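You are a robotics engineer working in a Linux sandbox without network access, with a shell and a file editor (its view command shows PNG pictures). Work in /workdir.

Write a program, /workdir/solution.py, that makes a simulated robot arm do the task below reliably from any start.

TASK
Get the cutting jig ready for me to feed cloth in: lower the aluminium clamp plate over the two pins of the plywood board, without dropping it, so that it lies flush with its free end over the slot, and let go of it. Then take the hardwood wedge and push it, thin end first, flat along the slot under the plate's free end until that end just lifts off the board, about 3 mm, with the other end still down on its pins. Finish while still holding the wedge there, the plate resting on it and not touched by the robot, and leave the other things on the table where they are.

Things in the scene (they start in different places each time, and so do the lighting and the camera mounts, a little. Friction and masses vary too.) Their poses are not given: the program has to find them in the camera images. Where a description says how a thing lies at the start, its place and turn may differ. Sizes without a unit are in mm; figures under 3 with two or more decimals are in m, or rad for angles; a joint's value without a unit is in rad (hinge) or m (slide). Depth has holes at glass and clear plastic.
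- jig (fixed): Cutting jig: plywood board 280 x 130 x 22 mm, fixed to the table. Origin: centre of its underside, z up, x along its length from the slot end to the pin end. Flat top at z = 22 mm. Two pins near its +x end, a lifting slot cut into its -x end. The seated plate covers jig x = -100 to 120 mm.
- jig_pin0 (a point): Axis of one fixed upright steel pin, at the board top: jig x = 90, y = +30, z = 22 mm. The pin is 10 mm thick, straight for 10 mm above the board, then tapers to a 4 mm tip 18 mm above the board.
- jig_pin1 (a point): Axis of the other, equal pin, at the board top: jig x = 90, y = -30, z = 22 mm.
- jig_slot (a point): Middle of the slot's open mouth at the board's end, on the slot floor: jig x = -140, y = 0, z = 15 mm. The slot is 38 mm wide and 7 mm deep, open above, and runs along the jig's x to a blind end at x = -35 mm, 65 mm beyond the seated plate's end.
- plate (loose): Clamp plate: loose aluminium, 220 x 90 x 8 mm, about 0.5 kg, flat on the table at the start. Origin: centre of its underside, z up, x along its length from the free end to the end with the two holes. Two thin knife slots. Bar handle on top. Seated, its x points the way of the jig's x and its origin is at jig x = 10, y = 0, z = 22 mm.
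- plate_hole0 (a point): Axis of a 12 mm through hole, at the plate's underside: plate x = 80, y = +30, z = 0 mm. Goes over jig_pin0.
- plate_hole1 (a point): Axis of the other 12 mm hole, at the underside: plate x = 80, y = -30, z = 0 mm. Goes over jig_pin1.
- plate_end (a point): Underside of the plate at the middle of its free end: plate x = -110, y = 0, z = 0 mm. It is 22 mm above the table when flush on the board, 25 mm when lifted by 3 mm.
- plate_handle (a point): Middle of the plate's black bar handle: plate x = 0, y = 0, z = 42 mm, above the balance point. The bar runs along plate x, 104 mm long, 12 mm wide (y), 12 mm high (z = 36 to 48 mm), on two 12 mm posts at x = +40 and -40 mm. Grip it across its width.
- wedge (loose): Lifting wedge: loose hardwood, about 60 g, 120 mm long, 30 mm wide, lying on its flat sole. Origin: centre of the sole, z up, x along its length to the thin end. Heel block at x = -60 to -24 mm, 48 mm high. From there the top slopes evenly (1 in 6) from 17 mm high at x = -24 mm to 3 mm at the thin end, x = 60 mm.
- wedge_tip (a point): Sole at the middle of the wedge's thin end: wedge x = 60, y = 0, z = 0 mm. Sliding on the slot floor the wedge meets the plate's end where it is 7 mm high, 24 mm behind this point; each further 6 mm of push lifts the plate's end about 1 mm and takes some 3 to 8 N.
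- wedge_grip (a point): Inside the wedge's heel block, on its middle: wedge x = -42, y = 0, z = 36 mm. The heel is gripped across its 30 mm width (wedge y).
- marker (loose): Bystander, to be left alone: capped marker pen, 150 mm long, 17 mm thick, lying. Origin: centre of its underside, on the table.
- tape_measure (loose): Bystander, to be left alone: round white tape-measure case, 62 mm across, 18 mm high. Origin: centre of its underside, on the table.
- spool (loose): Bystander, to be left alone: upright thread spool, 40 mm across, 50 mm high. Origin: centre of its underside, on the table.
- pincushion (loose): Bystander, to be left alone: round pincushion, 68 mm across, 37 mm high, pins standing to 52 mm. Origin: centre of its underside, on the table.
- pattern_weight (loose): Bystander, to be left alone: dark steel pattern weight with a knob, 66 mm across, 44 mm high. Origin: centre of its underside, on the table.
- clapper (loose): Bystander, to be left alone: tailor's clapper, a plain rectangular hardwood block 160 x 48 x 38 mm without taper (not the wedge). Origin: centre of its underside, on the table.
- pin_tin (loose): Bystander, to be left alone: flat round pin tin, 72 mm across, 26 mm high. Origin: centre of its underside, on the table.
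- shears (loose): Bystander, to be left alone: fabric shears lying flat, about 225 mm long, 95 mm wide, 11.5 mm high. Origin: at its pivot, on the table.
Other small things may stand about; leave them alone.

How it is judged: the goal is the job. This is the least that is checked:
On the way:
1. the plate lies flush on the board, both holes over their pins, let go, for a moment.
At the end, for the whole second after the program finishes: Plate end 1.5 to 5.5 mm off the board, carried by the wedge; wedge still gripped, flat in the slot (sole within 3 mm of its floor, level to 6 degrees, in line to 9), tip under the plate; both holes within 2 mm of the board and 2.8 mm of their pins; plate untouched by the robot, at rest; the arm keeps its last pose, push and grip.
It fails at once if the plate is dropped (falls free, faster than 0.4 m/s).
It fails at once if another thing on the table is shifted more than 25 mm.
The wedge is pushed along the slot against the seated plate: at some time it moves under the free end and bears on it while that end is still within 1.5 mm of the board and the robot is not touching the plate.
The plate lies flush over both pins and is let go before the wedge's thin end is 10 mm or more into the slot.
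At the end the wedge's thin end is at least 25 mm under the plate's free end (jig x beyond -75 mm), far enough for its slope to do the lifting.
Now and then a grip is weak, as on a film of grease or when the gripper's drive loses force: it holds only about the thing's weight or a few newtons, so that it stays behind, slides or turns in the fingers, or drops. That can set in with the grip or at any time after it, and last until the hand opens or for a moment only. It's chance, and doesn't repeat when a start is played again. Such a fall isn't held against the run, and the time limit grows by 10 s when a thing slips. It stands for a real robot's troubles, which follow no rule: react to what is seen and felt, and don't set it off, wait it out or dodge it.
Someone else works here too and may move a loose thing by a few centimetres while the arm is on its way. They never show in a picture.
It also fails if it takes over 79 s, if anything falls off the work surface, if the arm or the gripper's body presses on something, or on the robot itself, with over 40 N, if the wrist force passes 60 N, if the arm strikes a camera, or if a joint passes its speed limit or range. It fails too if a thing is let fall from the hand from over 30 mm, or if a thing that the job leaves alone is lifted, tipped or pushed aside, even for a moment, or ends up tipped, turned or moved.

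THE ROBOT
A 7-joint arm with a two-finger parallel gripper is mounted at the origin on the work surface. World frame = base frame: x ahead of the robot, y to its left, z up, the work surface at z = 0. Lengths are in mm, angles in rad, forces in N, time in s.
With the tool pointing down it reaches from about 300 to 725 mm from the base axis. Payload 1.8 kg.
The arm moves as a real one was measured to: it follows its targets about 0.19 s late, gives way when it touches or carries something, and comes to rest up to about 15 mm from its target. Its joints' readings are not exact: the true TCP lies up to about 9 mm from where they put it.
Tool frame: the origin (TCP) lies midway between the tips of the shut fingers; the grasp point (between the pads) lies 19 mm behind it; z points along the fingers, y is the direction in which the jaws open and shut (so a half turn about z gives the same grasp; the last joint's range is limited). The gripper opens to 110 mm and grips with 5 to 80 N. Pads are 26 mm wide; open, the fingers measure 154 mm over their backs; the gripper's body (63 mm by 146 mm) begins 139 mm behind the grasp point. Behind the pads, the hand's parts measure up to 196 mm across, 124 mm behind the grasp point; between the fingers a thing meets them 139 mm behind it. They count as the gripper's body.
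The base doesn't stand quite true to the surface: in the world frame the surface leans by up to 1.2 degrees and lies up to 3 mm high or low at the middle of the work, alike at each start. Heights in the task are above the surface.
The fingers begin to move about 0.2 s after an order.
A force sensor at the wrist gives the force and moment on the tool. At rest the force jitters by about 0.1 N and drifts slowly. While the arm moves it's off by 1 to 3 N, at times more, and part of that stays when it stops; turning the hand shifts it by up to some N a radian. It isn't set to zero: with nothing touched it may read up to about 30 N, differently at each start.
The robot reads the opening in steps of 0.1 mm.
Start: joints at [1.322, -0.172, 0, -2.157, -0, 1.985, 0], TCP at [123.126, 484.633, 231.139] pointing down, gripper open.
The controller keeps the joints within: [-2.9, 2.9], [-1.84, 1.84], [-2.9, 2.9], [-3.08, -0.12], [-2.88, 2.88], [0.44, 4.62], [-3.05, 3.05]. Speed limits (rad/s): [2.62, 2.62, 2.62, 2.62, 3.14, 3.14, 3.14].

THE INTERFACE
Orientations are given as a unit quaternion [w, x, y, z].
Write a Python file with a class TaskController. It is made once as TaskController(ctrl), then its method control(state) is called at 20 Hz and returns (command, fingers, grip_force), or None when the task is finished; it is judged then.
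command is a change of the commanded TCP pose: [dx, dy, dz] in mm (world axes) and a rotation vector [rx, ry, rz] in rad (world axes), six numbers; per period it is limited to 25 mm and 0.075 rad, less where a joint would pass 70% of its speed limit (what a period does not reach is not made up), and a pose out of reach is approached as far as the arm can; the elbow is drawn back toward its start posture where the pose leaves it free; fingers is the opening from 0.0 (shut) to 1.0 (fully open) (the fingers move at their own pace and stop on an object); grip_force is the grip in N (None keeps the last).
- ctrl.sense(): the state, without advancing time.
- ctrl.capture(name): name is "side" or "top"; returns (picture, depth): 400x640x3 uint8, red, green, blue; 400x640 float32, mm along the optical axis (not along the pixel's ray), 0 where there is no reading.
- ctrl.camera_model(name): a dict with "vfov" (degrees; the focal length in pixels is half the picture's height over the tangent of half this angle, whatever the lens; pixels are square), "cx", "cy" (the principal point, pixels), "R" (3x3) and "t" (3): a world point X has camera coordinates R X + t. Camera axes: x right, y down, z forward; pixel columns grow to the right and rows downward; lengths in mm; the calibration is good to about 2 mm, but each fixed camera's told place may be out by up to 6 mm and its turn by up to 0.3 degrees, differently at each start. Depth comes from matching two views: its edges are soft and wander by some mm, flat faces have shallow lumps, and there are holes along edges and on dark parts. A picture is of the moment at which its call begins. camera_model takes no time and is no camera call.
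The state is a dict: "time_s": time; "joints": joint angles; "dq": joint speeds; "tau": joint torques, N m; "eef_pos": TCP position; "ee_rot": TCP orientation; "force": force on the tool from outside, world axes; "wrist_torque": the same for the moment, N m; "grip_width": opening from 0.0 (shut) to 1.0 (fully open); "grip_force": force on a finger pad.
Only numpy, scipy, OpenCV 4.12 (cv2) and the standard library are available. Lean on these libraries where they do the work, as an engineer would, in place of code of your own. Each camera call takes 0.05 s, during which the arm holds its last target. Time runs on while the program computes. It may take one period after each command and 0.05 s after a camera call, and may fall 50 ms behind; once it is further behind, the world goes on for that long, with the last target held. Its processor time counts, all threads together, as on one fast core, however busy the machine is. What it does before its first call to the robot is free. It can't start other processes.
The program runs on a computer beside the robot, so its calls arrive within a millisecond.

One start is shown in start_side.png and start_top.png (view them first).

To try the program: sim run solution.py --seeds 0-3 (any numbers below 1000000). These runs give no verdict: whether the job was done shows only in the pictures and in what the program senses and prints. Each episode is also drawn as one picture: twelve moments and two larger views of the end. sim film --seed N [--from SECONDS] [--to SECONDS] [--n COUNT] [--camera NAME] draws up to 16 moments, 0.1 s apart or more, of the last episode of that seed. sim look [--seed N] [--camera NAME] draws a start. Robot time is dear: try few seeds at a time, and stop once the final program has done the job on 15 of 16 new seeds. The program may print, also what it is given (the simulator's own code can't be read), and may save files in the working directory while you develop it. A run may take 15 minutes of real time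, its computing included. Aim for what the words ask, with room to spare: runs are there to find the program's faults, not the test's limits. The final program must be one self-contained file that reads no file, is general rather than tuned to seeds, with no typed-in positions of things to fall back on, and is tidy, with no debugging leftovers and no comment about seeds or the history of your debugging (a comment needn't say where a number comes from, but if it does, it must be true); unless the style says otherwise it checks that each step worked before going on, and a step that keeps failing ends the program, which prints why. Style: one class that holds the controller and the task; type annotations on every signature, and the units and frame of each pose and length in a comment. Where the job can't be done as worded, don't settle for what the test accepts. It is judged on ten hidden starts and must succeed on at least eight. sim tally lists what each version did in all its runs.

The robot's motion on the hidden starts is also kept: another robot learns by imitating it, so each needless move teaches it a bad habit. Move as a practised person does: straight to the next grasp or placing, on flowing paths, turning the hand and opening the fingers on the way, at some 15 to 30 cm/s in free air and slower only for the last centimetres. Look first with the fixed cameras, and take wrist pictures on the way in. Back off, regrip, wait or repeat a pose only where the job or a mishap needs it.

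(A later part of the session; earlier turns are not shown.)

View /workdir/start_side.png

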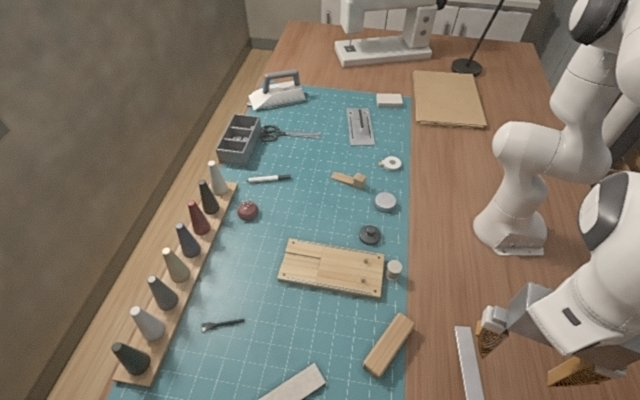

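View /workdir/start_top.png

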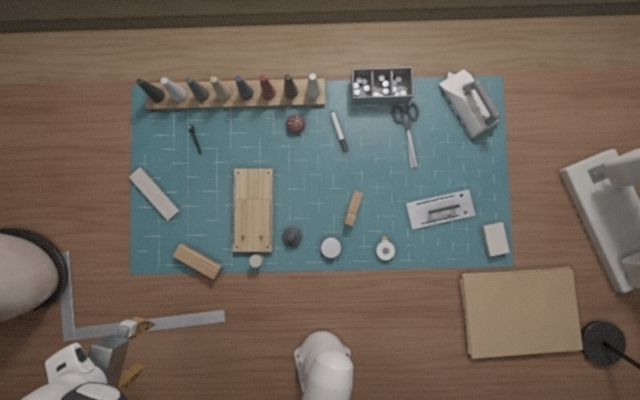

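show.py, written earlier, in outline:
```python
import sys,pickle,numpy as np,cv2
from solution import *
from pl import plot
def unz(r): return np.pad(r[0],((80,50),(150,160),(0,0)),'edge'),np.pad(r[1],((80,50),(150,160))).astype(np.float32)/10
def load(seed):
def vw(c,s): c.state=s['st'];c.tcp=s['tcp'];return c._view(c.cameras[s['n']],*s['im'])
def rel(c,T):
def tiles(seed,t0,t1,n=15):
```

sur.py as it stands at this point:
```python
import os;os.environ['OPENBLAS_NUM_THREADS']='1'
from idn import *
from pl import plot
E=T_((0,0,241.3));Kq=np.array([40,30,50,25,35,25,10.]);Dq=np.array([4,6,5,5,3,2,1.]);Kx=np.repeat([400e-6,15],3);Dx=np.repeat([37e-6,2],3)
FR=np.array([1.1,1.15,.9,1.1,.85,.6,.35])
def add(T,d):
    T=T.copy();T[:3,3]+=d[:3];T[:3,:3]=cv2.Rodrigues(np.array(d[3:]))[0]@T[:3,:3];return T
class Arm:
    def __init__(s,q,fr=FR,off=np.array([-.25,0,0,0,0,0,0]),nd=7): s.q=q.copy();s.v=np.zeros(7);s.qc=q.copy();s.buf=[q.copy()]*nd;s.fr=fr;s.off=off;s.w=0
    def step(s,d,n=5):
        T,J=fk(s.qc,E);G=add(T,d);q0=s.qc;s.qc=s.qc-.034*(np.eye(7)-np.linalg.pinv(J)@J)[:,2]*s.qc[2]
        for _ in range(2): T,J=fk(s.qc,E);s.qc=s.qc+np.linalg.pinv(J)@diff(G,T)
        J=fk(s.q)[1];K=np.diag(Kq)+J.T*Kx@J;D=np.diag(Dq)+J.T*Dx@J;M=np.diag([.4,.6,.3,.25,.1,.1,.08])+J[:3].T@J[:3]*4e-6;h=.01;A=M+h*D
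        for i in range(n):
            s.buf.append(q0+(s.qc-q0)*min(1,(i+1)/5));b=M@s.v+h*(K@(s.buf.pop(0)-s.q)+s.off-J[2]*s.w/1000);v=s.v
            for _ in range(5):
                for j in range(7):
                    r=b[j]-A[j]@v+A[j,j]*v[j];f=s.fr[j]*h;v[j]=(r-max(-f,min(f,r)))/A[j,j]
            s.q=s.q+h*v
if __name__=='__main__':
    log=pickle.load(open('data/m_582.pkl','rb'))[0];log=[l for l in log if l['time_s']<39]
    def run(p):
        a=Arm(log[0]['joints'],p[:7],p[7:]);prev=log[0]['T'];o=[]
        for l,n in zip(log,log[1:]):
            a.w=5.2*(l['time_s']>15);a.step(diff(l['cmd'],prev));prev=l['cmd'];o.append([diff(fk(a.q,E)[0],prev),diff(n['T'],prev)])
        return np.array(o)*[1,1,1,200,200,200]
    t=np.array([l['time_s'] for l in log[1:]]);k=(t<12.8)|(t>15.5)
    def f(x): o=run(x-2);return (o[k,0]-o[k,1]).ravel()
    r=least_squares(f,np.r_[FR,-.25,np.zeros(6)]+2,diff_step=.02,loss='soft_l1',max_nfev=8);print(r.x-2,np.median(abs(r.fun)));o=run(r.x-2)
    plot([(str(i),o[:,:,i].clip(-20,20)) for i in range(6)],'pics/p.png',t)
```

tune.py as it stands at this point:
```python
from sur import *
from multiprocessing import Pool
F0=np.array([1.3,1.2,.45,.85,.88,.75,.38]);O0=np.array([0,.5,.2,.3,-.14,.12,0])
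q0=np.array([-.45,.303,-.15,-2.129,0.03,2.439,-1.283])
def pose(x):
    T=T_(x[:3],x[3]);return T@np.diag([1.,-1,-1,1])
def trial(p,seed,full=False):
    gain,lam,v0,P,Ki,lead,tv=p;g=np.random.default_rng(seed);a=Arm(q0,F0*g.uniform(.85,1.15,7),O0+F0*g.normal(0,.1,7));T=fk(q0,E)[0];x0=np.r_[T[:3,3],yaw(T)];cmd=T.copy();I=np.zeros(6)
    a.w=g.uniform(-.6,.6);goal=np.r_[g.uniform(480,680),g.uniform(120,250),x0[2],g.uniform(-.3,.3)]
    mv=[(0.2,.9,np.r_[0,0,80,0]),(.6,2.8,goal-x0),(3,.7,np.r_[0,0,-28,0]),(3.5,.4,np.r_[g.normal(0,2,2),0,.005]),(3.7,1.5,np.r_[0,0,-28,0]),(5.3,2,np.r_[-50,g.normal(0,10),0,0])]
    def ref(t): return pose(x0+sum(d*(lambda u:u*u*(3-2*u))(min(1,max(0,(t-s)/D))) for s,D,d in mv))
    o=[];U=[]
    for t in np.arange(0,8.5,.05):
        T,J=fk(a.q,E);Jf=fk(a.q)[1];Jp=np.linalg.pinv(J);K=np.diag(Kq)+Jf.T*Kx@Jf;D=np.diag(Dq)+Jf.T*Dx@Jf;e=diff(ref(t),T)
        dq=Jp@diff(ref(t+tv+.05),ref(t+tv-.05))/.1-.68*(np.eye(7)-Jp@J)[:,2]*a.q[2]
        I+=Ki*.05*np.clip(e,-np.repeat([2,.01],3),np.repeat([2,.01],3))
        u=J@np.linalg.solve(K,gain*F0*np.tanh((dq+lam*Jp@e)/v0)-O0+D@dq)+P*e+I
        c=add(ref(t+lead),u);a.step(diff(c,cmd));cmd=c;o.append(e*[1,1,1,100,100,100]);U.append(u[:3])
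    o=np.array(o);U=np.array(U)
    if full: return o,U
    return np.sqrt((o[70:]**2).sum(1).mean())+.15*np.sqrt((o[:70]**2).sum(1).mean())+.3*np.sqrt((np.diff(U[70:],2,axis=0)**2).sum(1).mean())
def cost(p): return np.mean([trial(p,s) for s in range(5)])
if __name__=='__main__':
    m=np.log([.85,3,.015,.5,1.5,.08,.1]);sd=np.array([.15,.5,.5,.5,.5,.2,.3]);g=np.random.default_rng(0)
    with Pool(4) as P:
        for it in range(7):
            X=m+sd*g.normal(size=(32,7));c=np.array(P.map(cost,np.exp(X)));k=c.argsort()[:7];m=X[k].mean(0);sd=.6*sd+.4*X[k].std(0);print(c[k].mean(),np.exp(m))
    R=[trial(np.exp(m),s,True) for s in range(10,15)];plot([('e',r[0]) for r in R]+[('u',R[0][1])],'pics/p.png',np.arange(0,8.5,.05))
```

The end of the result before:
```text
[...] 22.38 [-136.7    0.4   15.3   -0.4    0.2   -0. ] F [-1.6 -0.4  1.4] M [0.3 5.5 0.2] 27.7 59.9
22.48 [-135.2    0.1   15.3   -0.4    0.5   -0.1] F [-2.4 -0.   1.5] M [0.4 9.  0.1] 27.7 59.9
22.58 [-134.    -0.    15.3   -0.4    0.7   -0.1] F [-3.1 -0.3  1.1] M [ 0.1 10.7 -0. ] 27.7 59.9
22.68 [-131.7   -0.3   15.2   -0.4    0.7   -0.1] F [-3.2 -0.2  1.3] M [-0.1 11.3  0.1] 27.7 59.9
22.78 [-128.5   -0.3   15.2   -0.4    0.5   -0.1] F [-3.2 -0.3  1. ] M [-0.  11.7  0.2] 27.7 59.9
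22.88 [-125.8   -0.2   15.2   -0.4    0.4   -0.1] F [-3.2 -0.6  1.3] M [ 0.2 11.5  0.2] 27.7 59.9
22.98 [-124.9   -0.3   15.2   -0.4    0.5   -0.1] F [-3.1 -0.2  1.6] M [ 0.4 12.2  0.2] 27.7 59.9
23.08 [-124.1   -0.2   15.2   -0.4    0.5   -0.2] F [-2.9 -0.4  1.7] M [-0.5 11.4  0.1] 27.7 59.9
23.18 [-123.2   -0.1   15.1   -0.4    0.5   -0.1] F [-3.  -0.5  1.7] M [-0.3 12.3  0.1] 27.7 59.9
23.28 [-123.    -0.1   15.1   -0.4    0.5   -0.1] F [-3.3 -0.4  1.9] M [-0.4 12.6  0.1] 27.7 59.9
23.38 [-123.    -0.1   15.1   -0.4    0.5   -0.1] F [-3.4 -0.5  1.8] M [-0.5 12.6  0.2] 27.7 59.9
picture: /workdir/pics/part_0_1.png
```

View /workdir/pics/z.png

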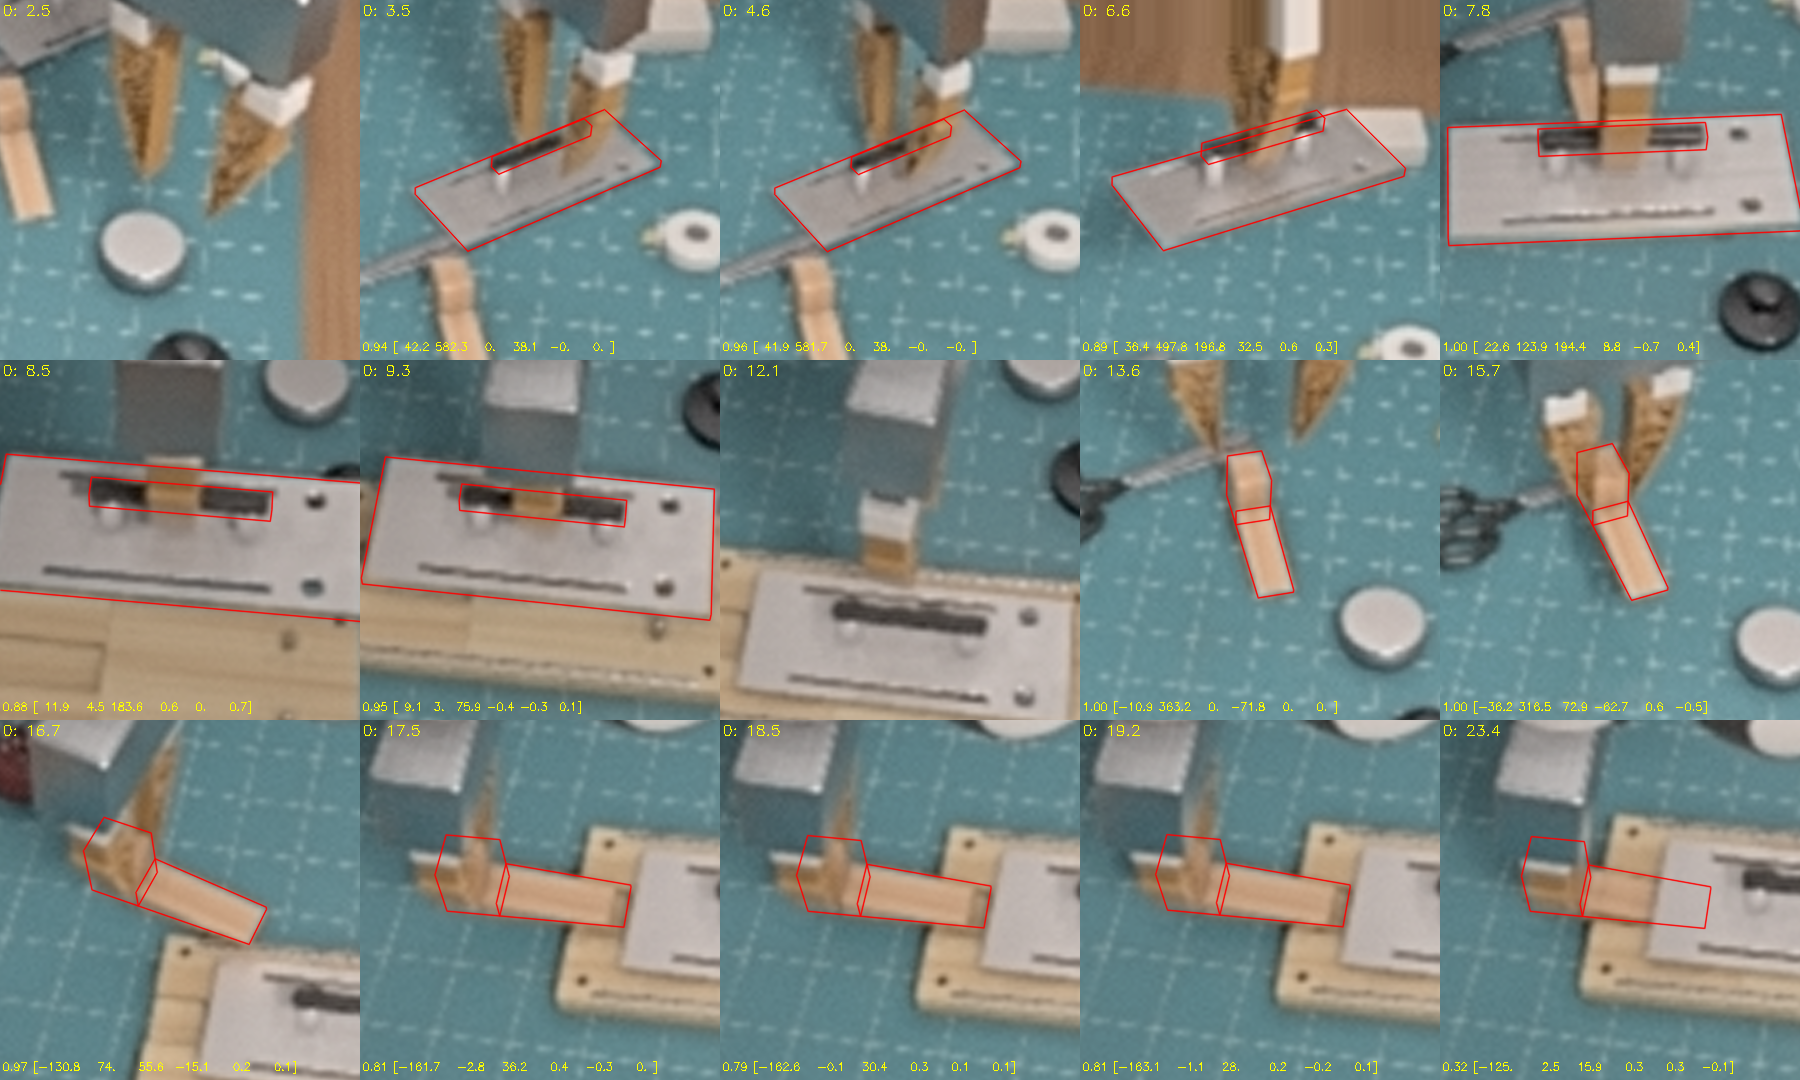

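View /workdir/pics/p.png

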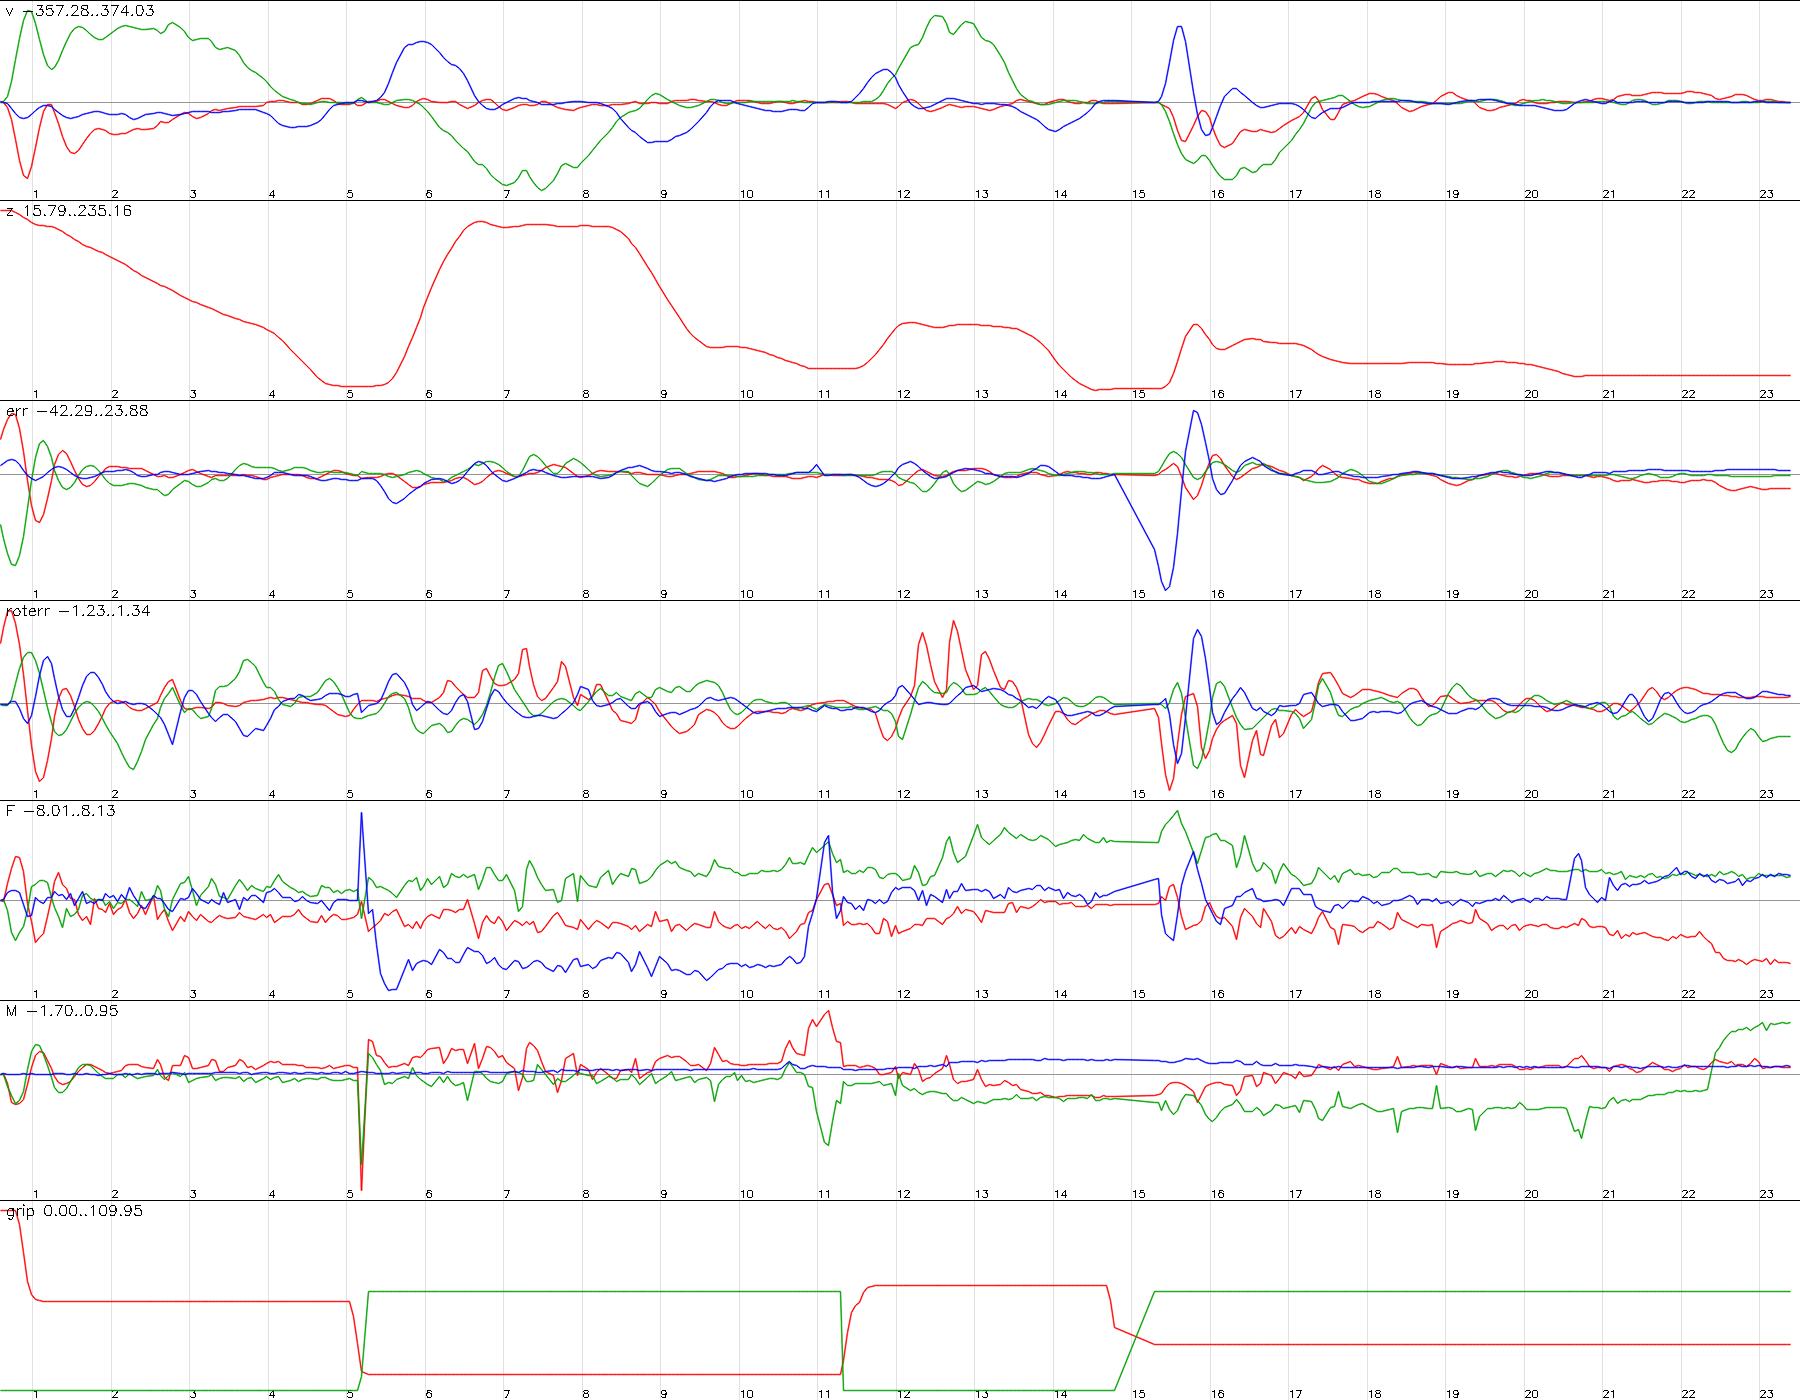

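```bash
cd /workdir; python3 - <<'E'
s=open('sur.py').read()
s=s.replace("M=np.diag([.4,.6,.3,.25,.1,.1,.08])+J[:3].T@J[:3]*4e-6","M=np.diag(s.m[:7])+J[:3].T@J[:3]*s.m[7]*1e-6").replace("class Arm:","class Arm:\n    m=np.array([.4,.6,.3,.25,.1,.1,.08,4])")
open('sur.py','w').write(s)
E
cat > fit2.py <<'E'
from sur import *
from multiprocessing import Pool
F0=np.array([1.3,1.2,.45,.85,.88,.75,.38]);O0=np.array([0,.5,.2,.3,-.14,.12,0])
Ls=[pickle.load(open(f'data/run{i}.pkl','rb'))['log'] for i in(0,1)]
def run(x,nd,L):
    a=Arm(L[0]['joints'],x[8:15],x[15:]-2,nd);a.m=x[:8];o=[]
    for l,n in zip(L,L[1:]):
        t=l['time_s']
        if t>20.3: break
        a.w=5.5*(l['grip_width']<.1)+.6*(t>15.5);a.step(l['cmd'],int(round((n['time_s']-t)*100)))
        o.append(diff(fk(a.q,E)[0],fk(n['joints'],E)[0])*[1,1,1,200,200,200]*(not(5<t<6.5 or 10.4<t<12.3)))
    return np.array(o)
def go(nd):
    r=least_squares(lambda x:np.concatenate([run(x,nd,L).ravel() for L in Ls]),np.r_[Arm.m,F0,O0+2],diff_step=.03,loss='soft_l1',max_nfev=8,bounds=(.01,20),x_scale=np.r_[Arm.m,F0,F0]);return nd,r.cost,np.median(abs(r.fun)),r.x
with Pool(4) as P:
    for r in P.map(go,(5,6,7,8)): print(*r)
E
time python3 fit2.py
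```

```text
5 3360.587332201358 0.7486019233787142 [0.01   0.885  0.5541 0.1203 0.2672 0.1079 0.0368 5.4876 3.0497 1.717  1.623  1.3337 0.9736 0.8146 0.6284 2.3437 2.3843 1.5235 2.2305 1.8975 2.129  1.9062]
6 2778.61652170636 0.6075353892495889 [0.01   0.8525 0.4999 0.0648 0.1961 0.0862 0.0138 5.0891 2.4246 1.6167 1.0928 1.1942 0.9444 0.8043 0.5772 2.199  2.4278 1.6325 2.2615 1.9218 2.1243 1.9336]
7 2378.577288072848 0.4450274984122279 [0.01   0.7799 0.4827 0.0231 0.1275 0.0662 0.01   4.6706 1.687  1.5021 0.6795 1.0596 0.9123 0.7875 0.5268 2.13   2.4535 1.675  2.2781 1.9425 2.117  1.9539]
8 2258.612957089913 0.44683874202637325 [0.01   0.7047 0.4332 0.01   0.0683 0.0493 0.01   4.2457 1.0474 1.3849 0.3136 0.9254 0.8796 0.7699 0.4683 2.0244 2.4928 1.7539 2.2848 1.957  2.1136 1.9741]

real	2m39.530s
user	9m14.625s
sys	0m0.162s
```

```bash
cd /workdir; python3 - <<'E'
s=open('tune.py').read()
s=s.replace("[1.3,1.2,.45,.85,.88,.75,.38]);O0=np.array([0,.5,.2,.3,-.14,.12,0]","[1.2,1.3,.42,.9,.88,.76,.42]);O0=np.array([0,.5,0,.3,-.08,.12,0]")
s=s.replace("lead,tv=p","lead,tv,Kd,Ma=p").replace("g.normal(0,.1,7));","g.normal(0,.15,7),8+seed%2);a.m=np.array([.1,.75,.47,.03,.08,.055,.012,4.4]);")
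s=s.replace("g.uniform(480,680)","g.uniform(480,720)")
s=s.replace("    for t in np.arange(0,8.5,.05):\n","    t=0;i=0;ts=[]\n    while t<8.5:\n        i+=1;look=t<3.8 and i%6==0\n")
s=s.replace("        I+=Ki","        ed=diff(ref(t+.025),ref(t-.025))/.05-J@(a.v+g.normal(0,.0017,7));acc=(diff(ref(t+.2),ref(t+.1))-diff(ref(t+.1),ref(t)))/.01;t0=t;t+=.025*look;vv=Jp@diff(ref(t+.16),ref(t+.06))/.1\n        I+=Ki")
s=s.replace("+D@dq)+P*e+I","+D@vv+Jf[:3].T@acc[:3]*Ma*1e-6)+P*e+I+Kd*ed").replace("a.step(diff(c,cmd));","a.step(diff(c,cmd),5+5*look);ts.append(t0);t=t0+.05+.05*look;")
s=s.replace("o=np.array(o);U=np.array(U)","k=np.searchsorted(ts,np.arange(0,8.5,.05)-1e-6).clip(0,len(ts)-1);o=np.array(o)[k];U=np.array(U)[k]")
s=s.replace("    return np.sqrt((o[70:]","    return 1.5*np.sqrt((np.diff(o[60:],axis=0)**2).sum(1).mean())+np.sqrt((o[70:]").replace("range(5)])","range(6)])")
s=s.replace("[.85,3,.015,.5,1.5,.08,.1]);sd=np.array([.15,.5,.5,.5,.5,.2,.3]","[.85,3.5,.011,.25,1.2,.105,.17,.03,6]);sd=np.array([.1,.4,.4,.6,.4,.1,.2,.8,.4]").replace("range(7):","range(12):")
open('tune.py','w').write(s)
E
time python3 tune.py
```

View /workdir/pics/p.png

```text
Traceback (most recent call last):
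  File "/workdir/tune.py", line 30, in <module>
    X=m+sd*g.normal(size=(32,7));c=np.array(P.map(cost,np.exp(X)));k=c.argsort()[:7];m=X[k].mean(0);sd=.6*sd+.4*X[k].std(0);print(c[k].mean(),np.exp(m))
        ~~^~~~~~~~~~~~~~~~~~~~~~
ValueError: operands could not be broadcast together with shapes (9,) (32,7) 

real	0m0.451s
user	0m0.360s
sys	0m0.071s
```

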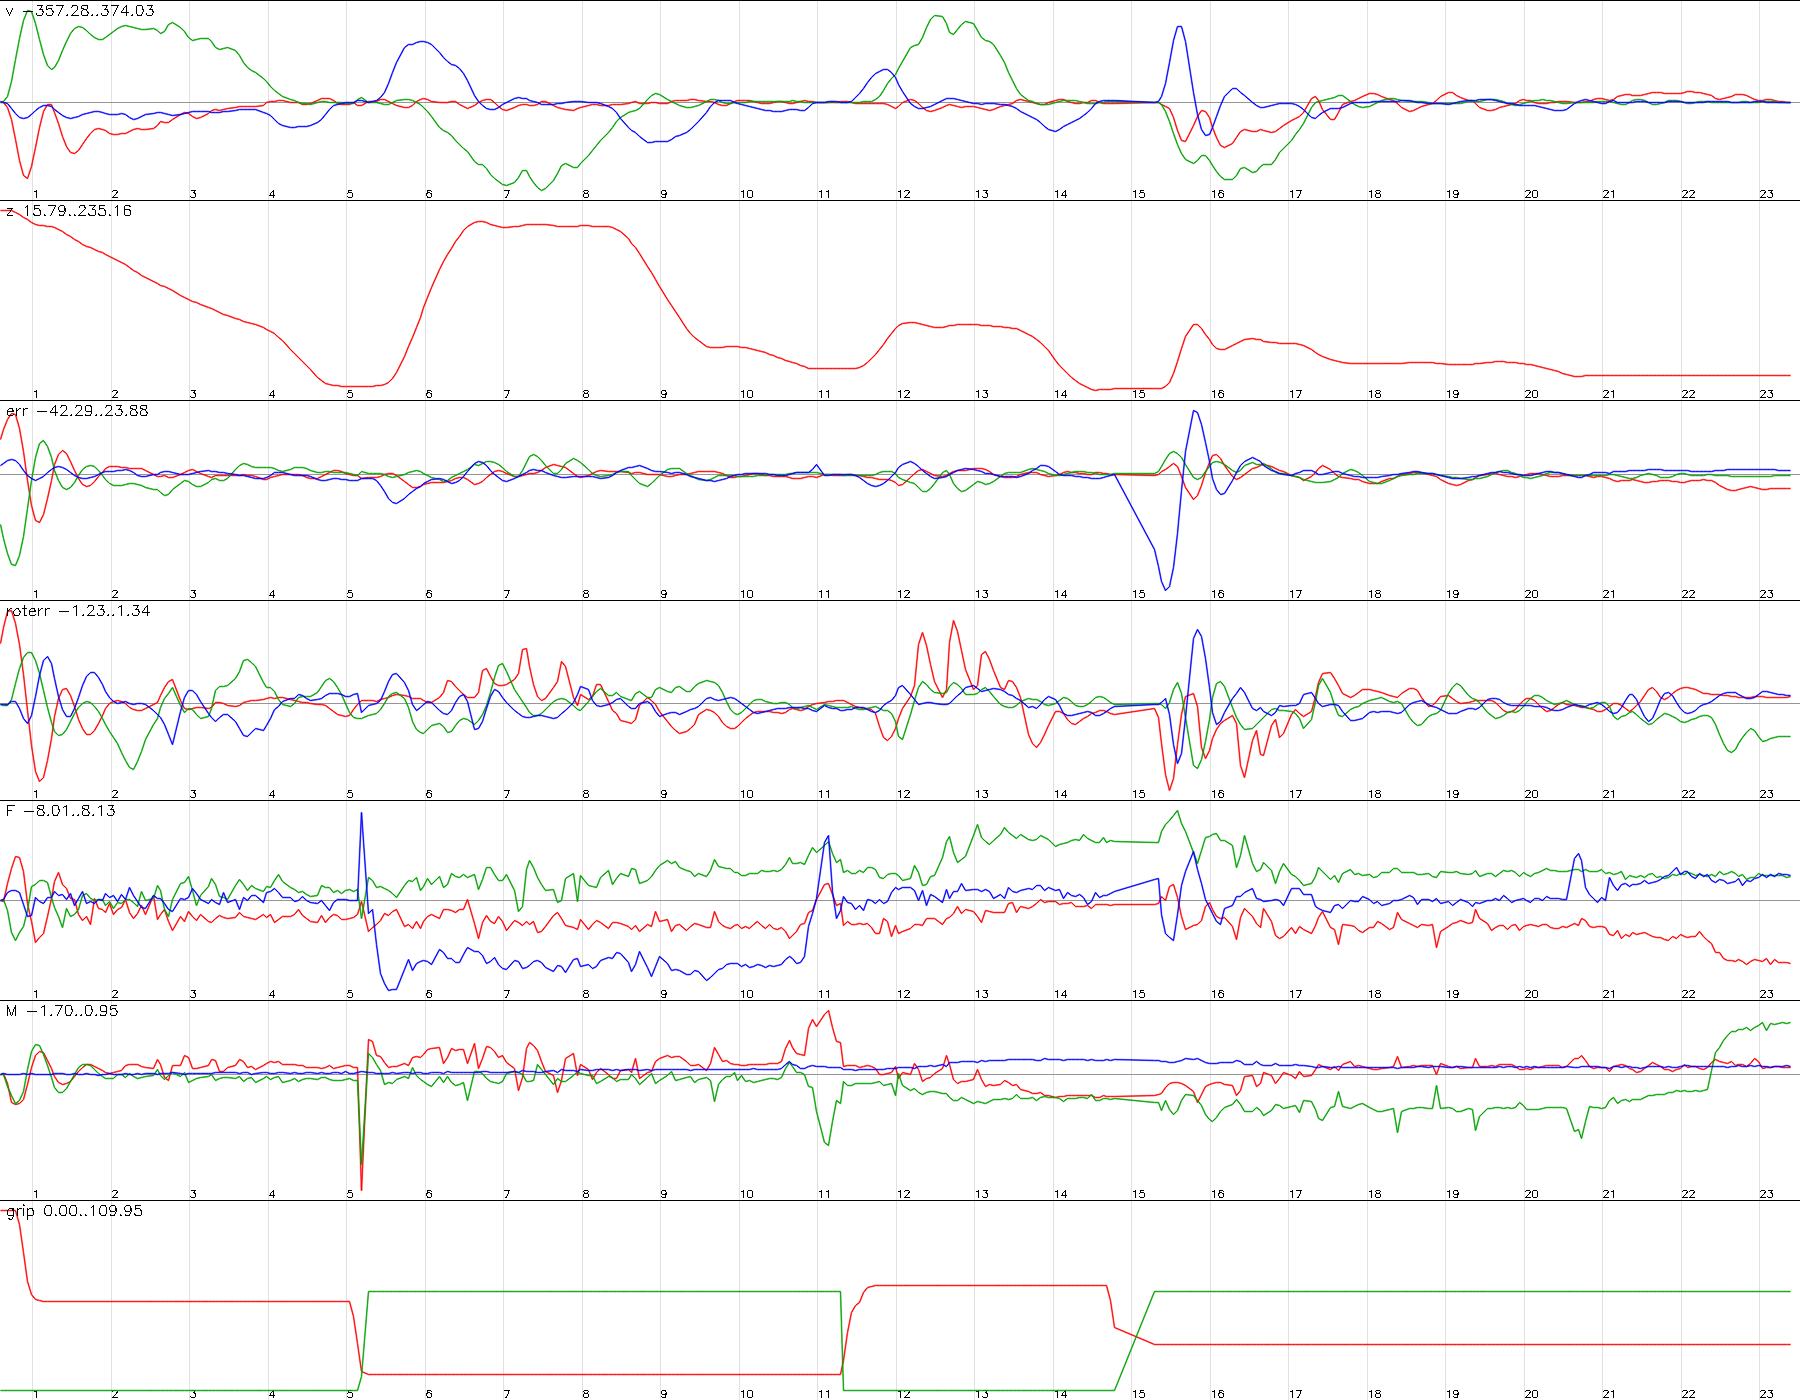

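```bash
cd /workdir; sed -i 's/size=(32,7)/size=(32,9)/' tune.py; python3 tune.py | tail -4
cat > t1.py <<'E'
from show import *
for seed in(0,1):
    d,c=load(seed);ev=dict(d['ev']);s=min(d['shots'],key=lambda s:abs(s['t']-ev['release plate']));v=vw(c,s);P=s['fits'][-1][4][0]
    xs=np.arange(-32,33,4.);g=c._apply(np.linalg.inv(P),c.tcp[:3,3]);print('tcp in plate',g)
    for z in(30,40,50):
        w=c._sample(v.warmth,c._project(v.camera,c._apply(P,np.c_[xs,0*xs-6-.3*(z-20),0*xs+z])));k=np.clip(w-(w.max()+w.min())/2,0,None);print(z,w.round(),(k@xs/k.sum()).round(1))
    for k in('before','after'):
        R=[]
        for im in d['extra'][k]:
            c.tcp=d['log'][-1]['tcp'] if k=='after' else np.eye(4);v=c._view(c.cameras['side'],*unz(im));T,m=c._fit([v],'plate',c.poses['jig']@c._pose(SEAT),(5,5,5,.001,.1,.1));R.append(np.r_[rel(c,T),c._apply(T,(-110,0,0))[2],c._apply(T,(80,0,0))[2],m])
        print(k,np.mean(R,0),np.std(R,0))
    H=d['log'][-1]['held'];xs=np.arange(-95,-35,4.)
    for y,z in((-15,4),(-15,12),(-15,22)): print(c._sample(v.warmth,c._project(v.camera,c._apply(H,np.c_[xs,0*xs+y,0*xs+z]))).round())
    print(xs)
E
python3 t1.py
```

```text
1.808417895662915 [0.8952 5.9965 0.0074 0.5728 1.269  0.1227 0.1036 0.0381 6.142 ]
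1.7888796425425093 [0.8892 5.6907 0.0071 0.5657 1.4843 0.1236 0.1014 0.0408 5.9827]
1.7839082559549113 [0.8893 5.7122 0.0071 0.5316 1.6171 0.1242 0.1107 0.0473 6.0362]
1.769967846084924 [0.8936 6.0918 0.0071 0.53   1.9299 0.1244 0.1031 0.0454 6.1524]
tcp in plate [-4.6 -0.2 21.6]
30 [12. 13. 15. 23. 33. 42. 46. 48. 46. 43. 37. 28. 20. 15. 13. 13. 13.] -3.4
40 [12. 12. 16. 25. 39. 51. 57. 59. 57. 53. 44. 33. 21. 15. 12. 12. 12.] -3.3
50 [11. 11. 15. 26. 43. 58. 66. 68. 67. 62. 52. 37. 22. 15. 12. 11. 11.] -3.1
before [ 9.2  1.2 20.4 -0.5  0.6 -0.  21.5 19.7  0.8] [0.  0.3 0.5 0.1 0.3 0.  1.1 0.2 0. ]
after [10.2  0.2 21.2  0.3  0.8 -0.  22.8 20.   0.8] [0.  0.2 0.3 0.1 0.2 0.  0.5 0.4 0. ]
[-44. -43. -43. -42. -44. -44. -42. -37. -27. -16.  -8.  -3.   0.   2.   5.]
[-44. -44. -43. -42. -42. -42. -40. -33. -18.  -2.  11.  19.  23.  25.  28.]
[-43. -43. -41. -40. -39. -38. -35. -25.  -6.  16.  34.  44.  48.  50.  52.]
[-95. -91. -87. -83. -79. -75. -71. -67. -63. -59. -55. -51. -47. -43. -39.]
tcp in plate [-6.6  4.4 21.9]
30 [ 2.  3.  4.  6. 10. 15. 20. 23. 25. 24. 21. 17. 12.  8.  5.  5.  4.] 0.6
40 [ 2.  2.  3.  6. 11. 19. 25. 29. 30. 29. 26. 21. 14.  8.  5.  4.  3.] 0.5
50 [ 2.  2.  4.  7. 14. 23. 31. 36. 37. 36. 32. 25. 17. 10.  5.  4.  3.] 0.4
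before [ 8.7  1.7 20.9 -0.8 -0.4  0.  20.2 21.5  0.6] [0.1 0.3 0.5 0.2 0.6 0.  1.  1.1 0. ]
after [10.6  1.2 20.9  0.2 -0.3 -0.  20.4 21.3  0.6] [0.1 0.2 0.3 0.3 0.5 0.  1.  0.8 0. ]
[ 15.  -2. -15. -21. -23. -23. -21. -18. -16. -11.  -6.  -1.   3.   6.  10.]
[ 26.   8.  -6. -16. -20. -20. -18. -15. -10.  -5.  -0.   3.   7.  11.  15.]
[ 34.  21.   6.  -7. -14. -17. -15.  -9.  -2.   5.   8.  10.  13.  17.  22.]
[-95. -91. -87. -83. -79. -75. -71. -67. -63. -59. -55. -51. -47. -43. -39.]
```

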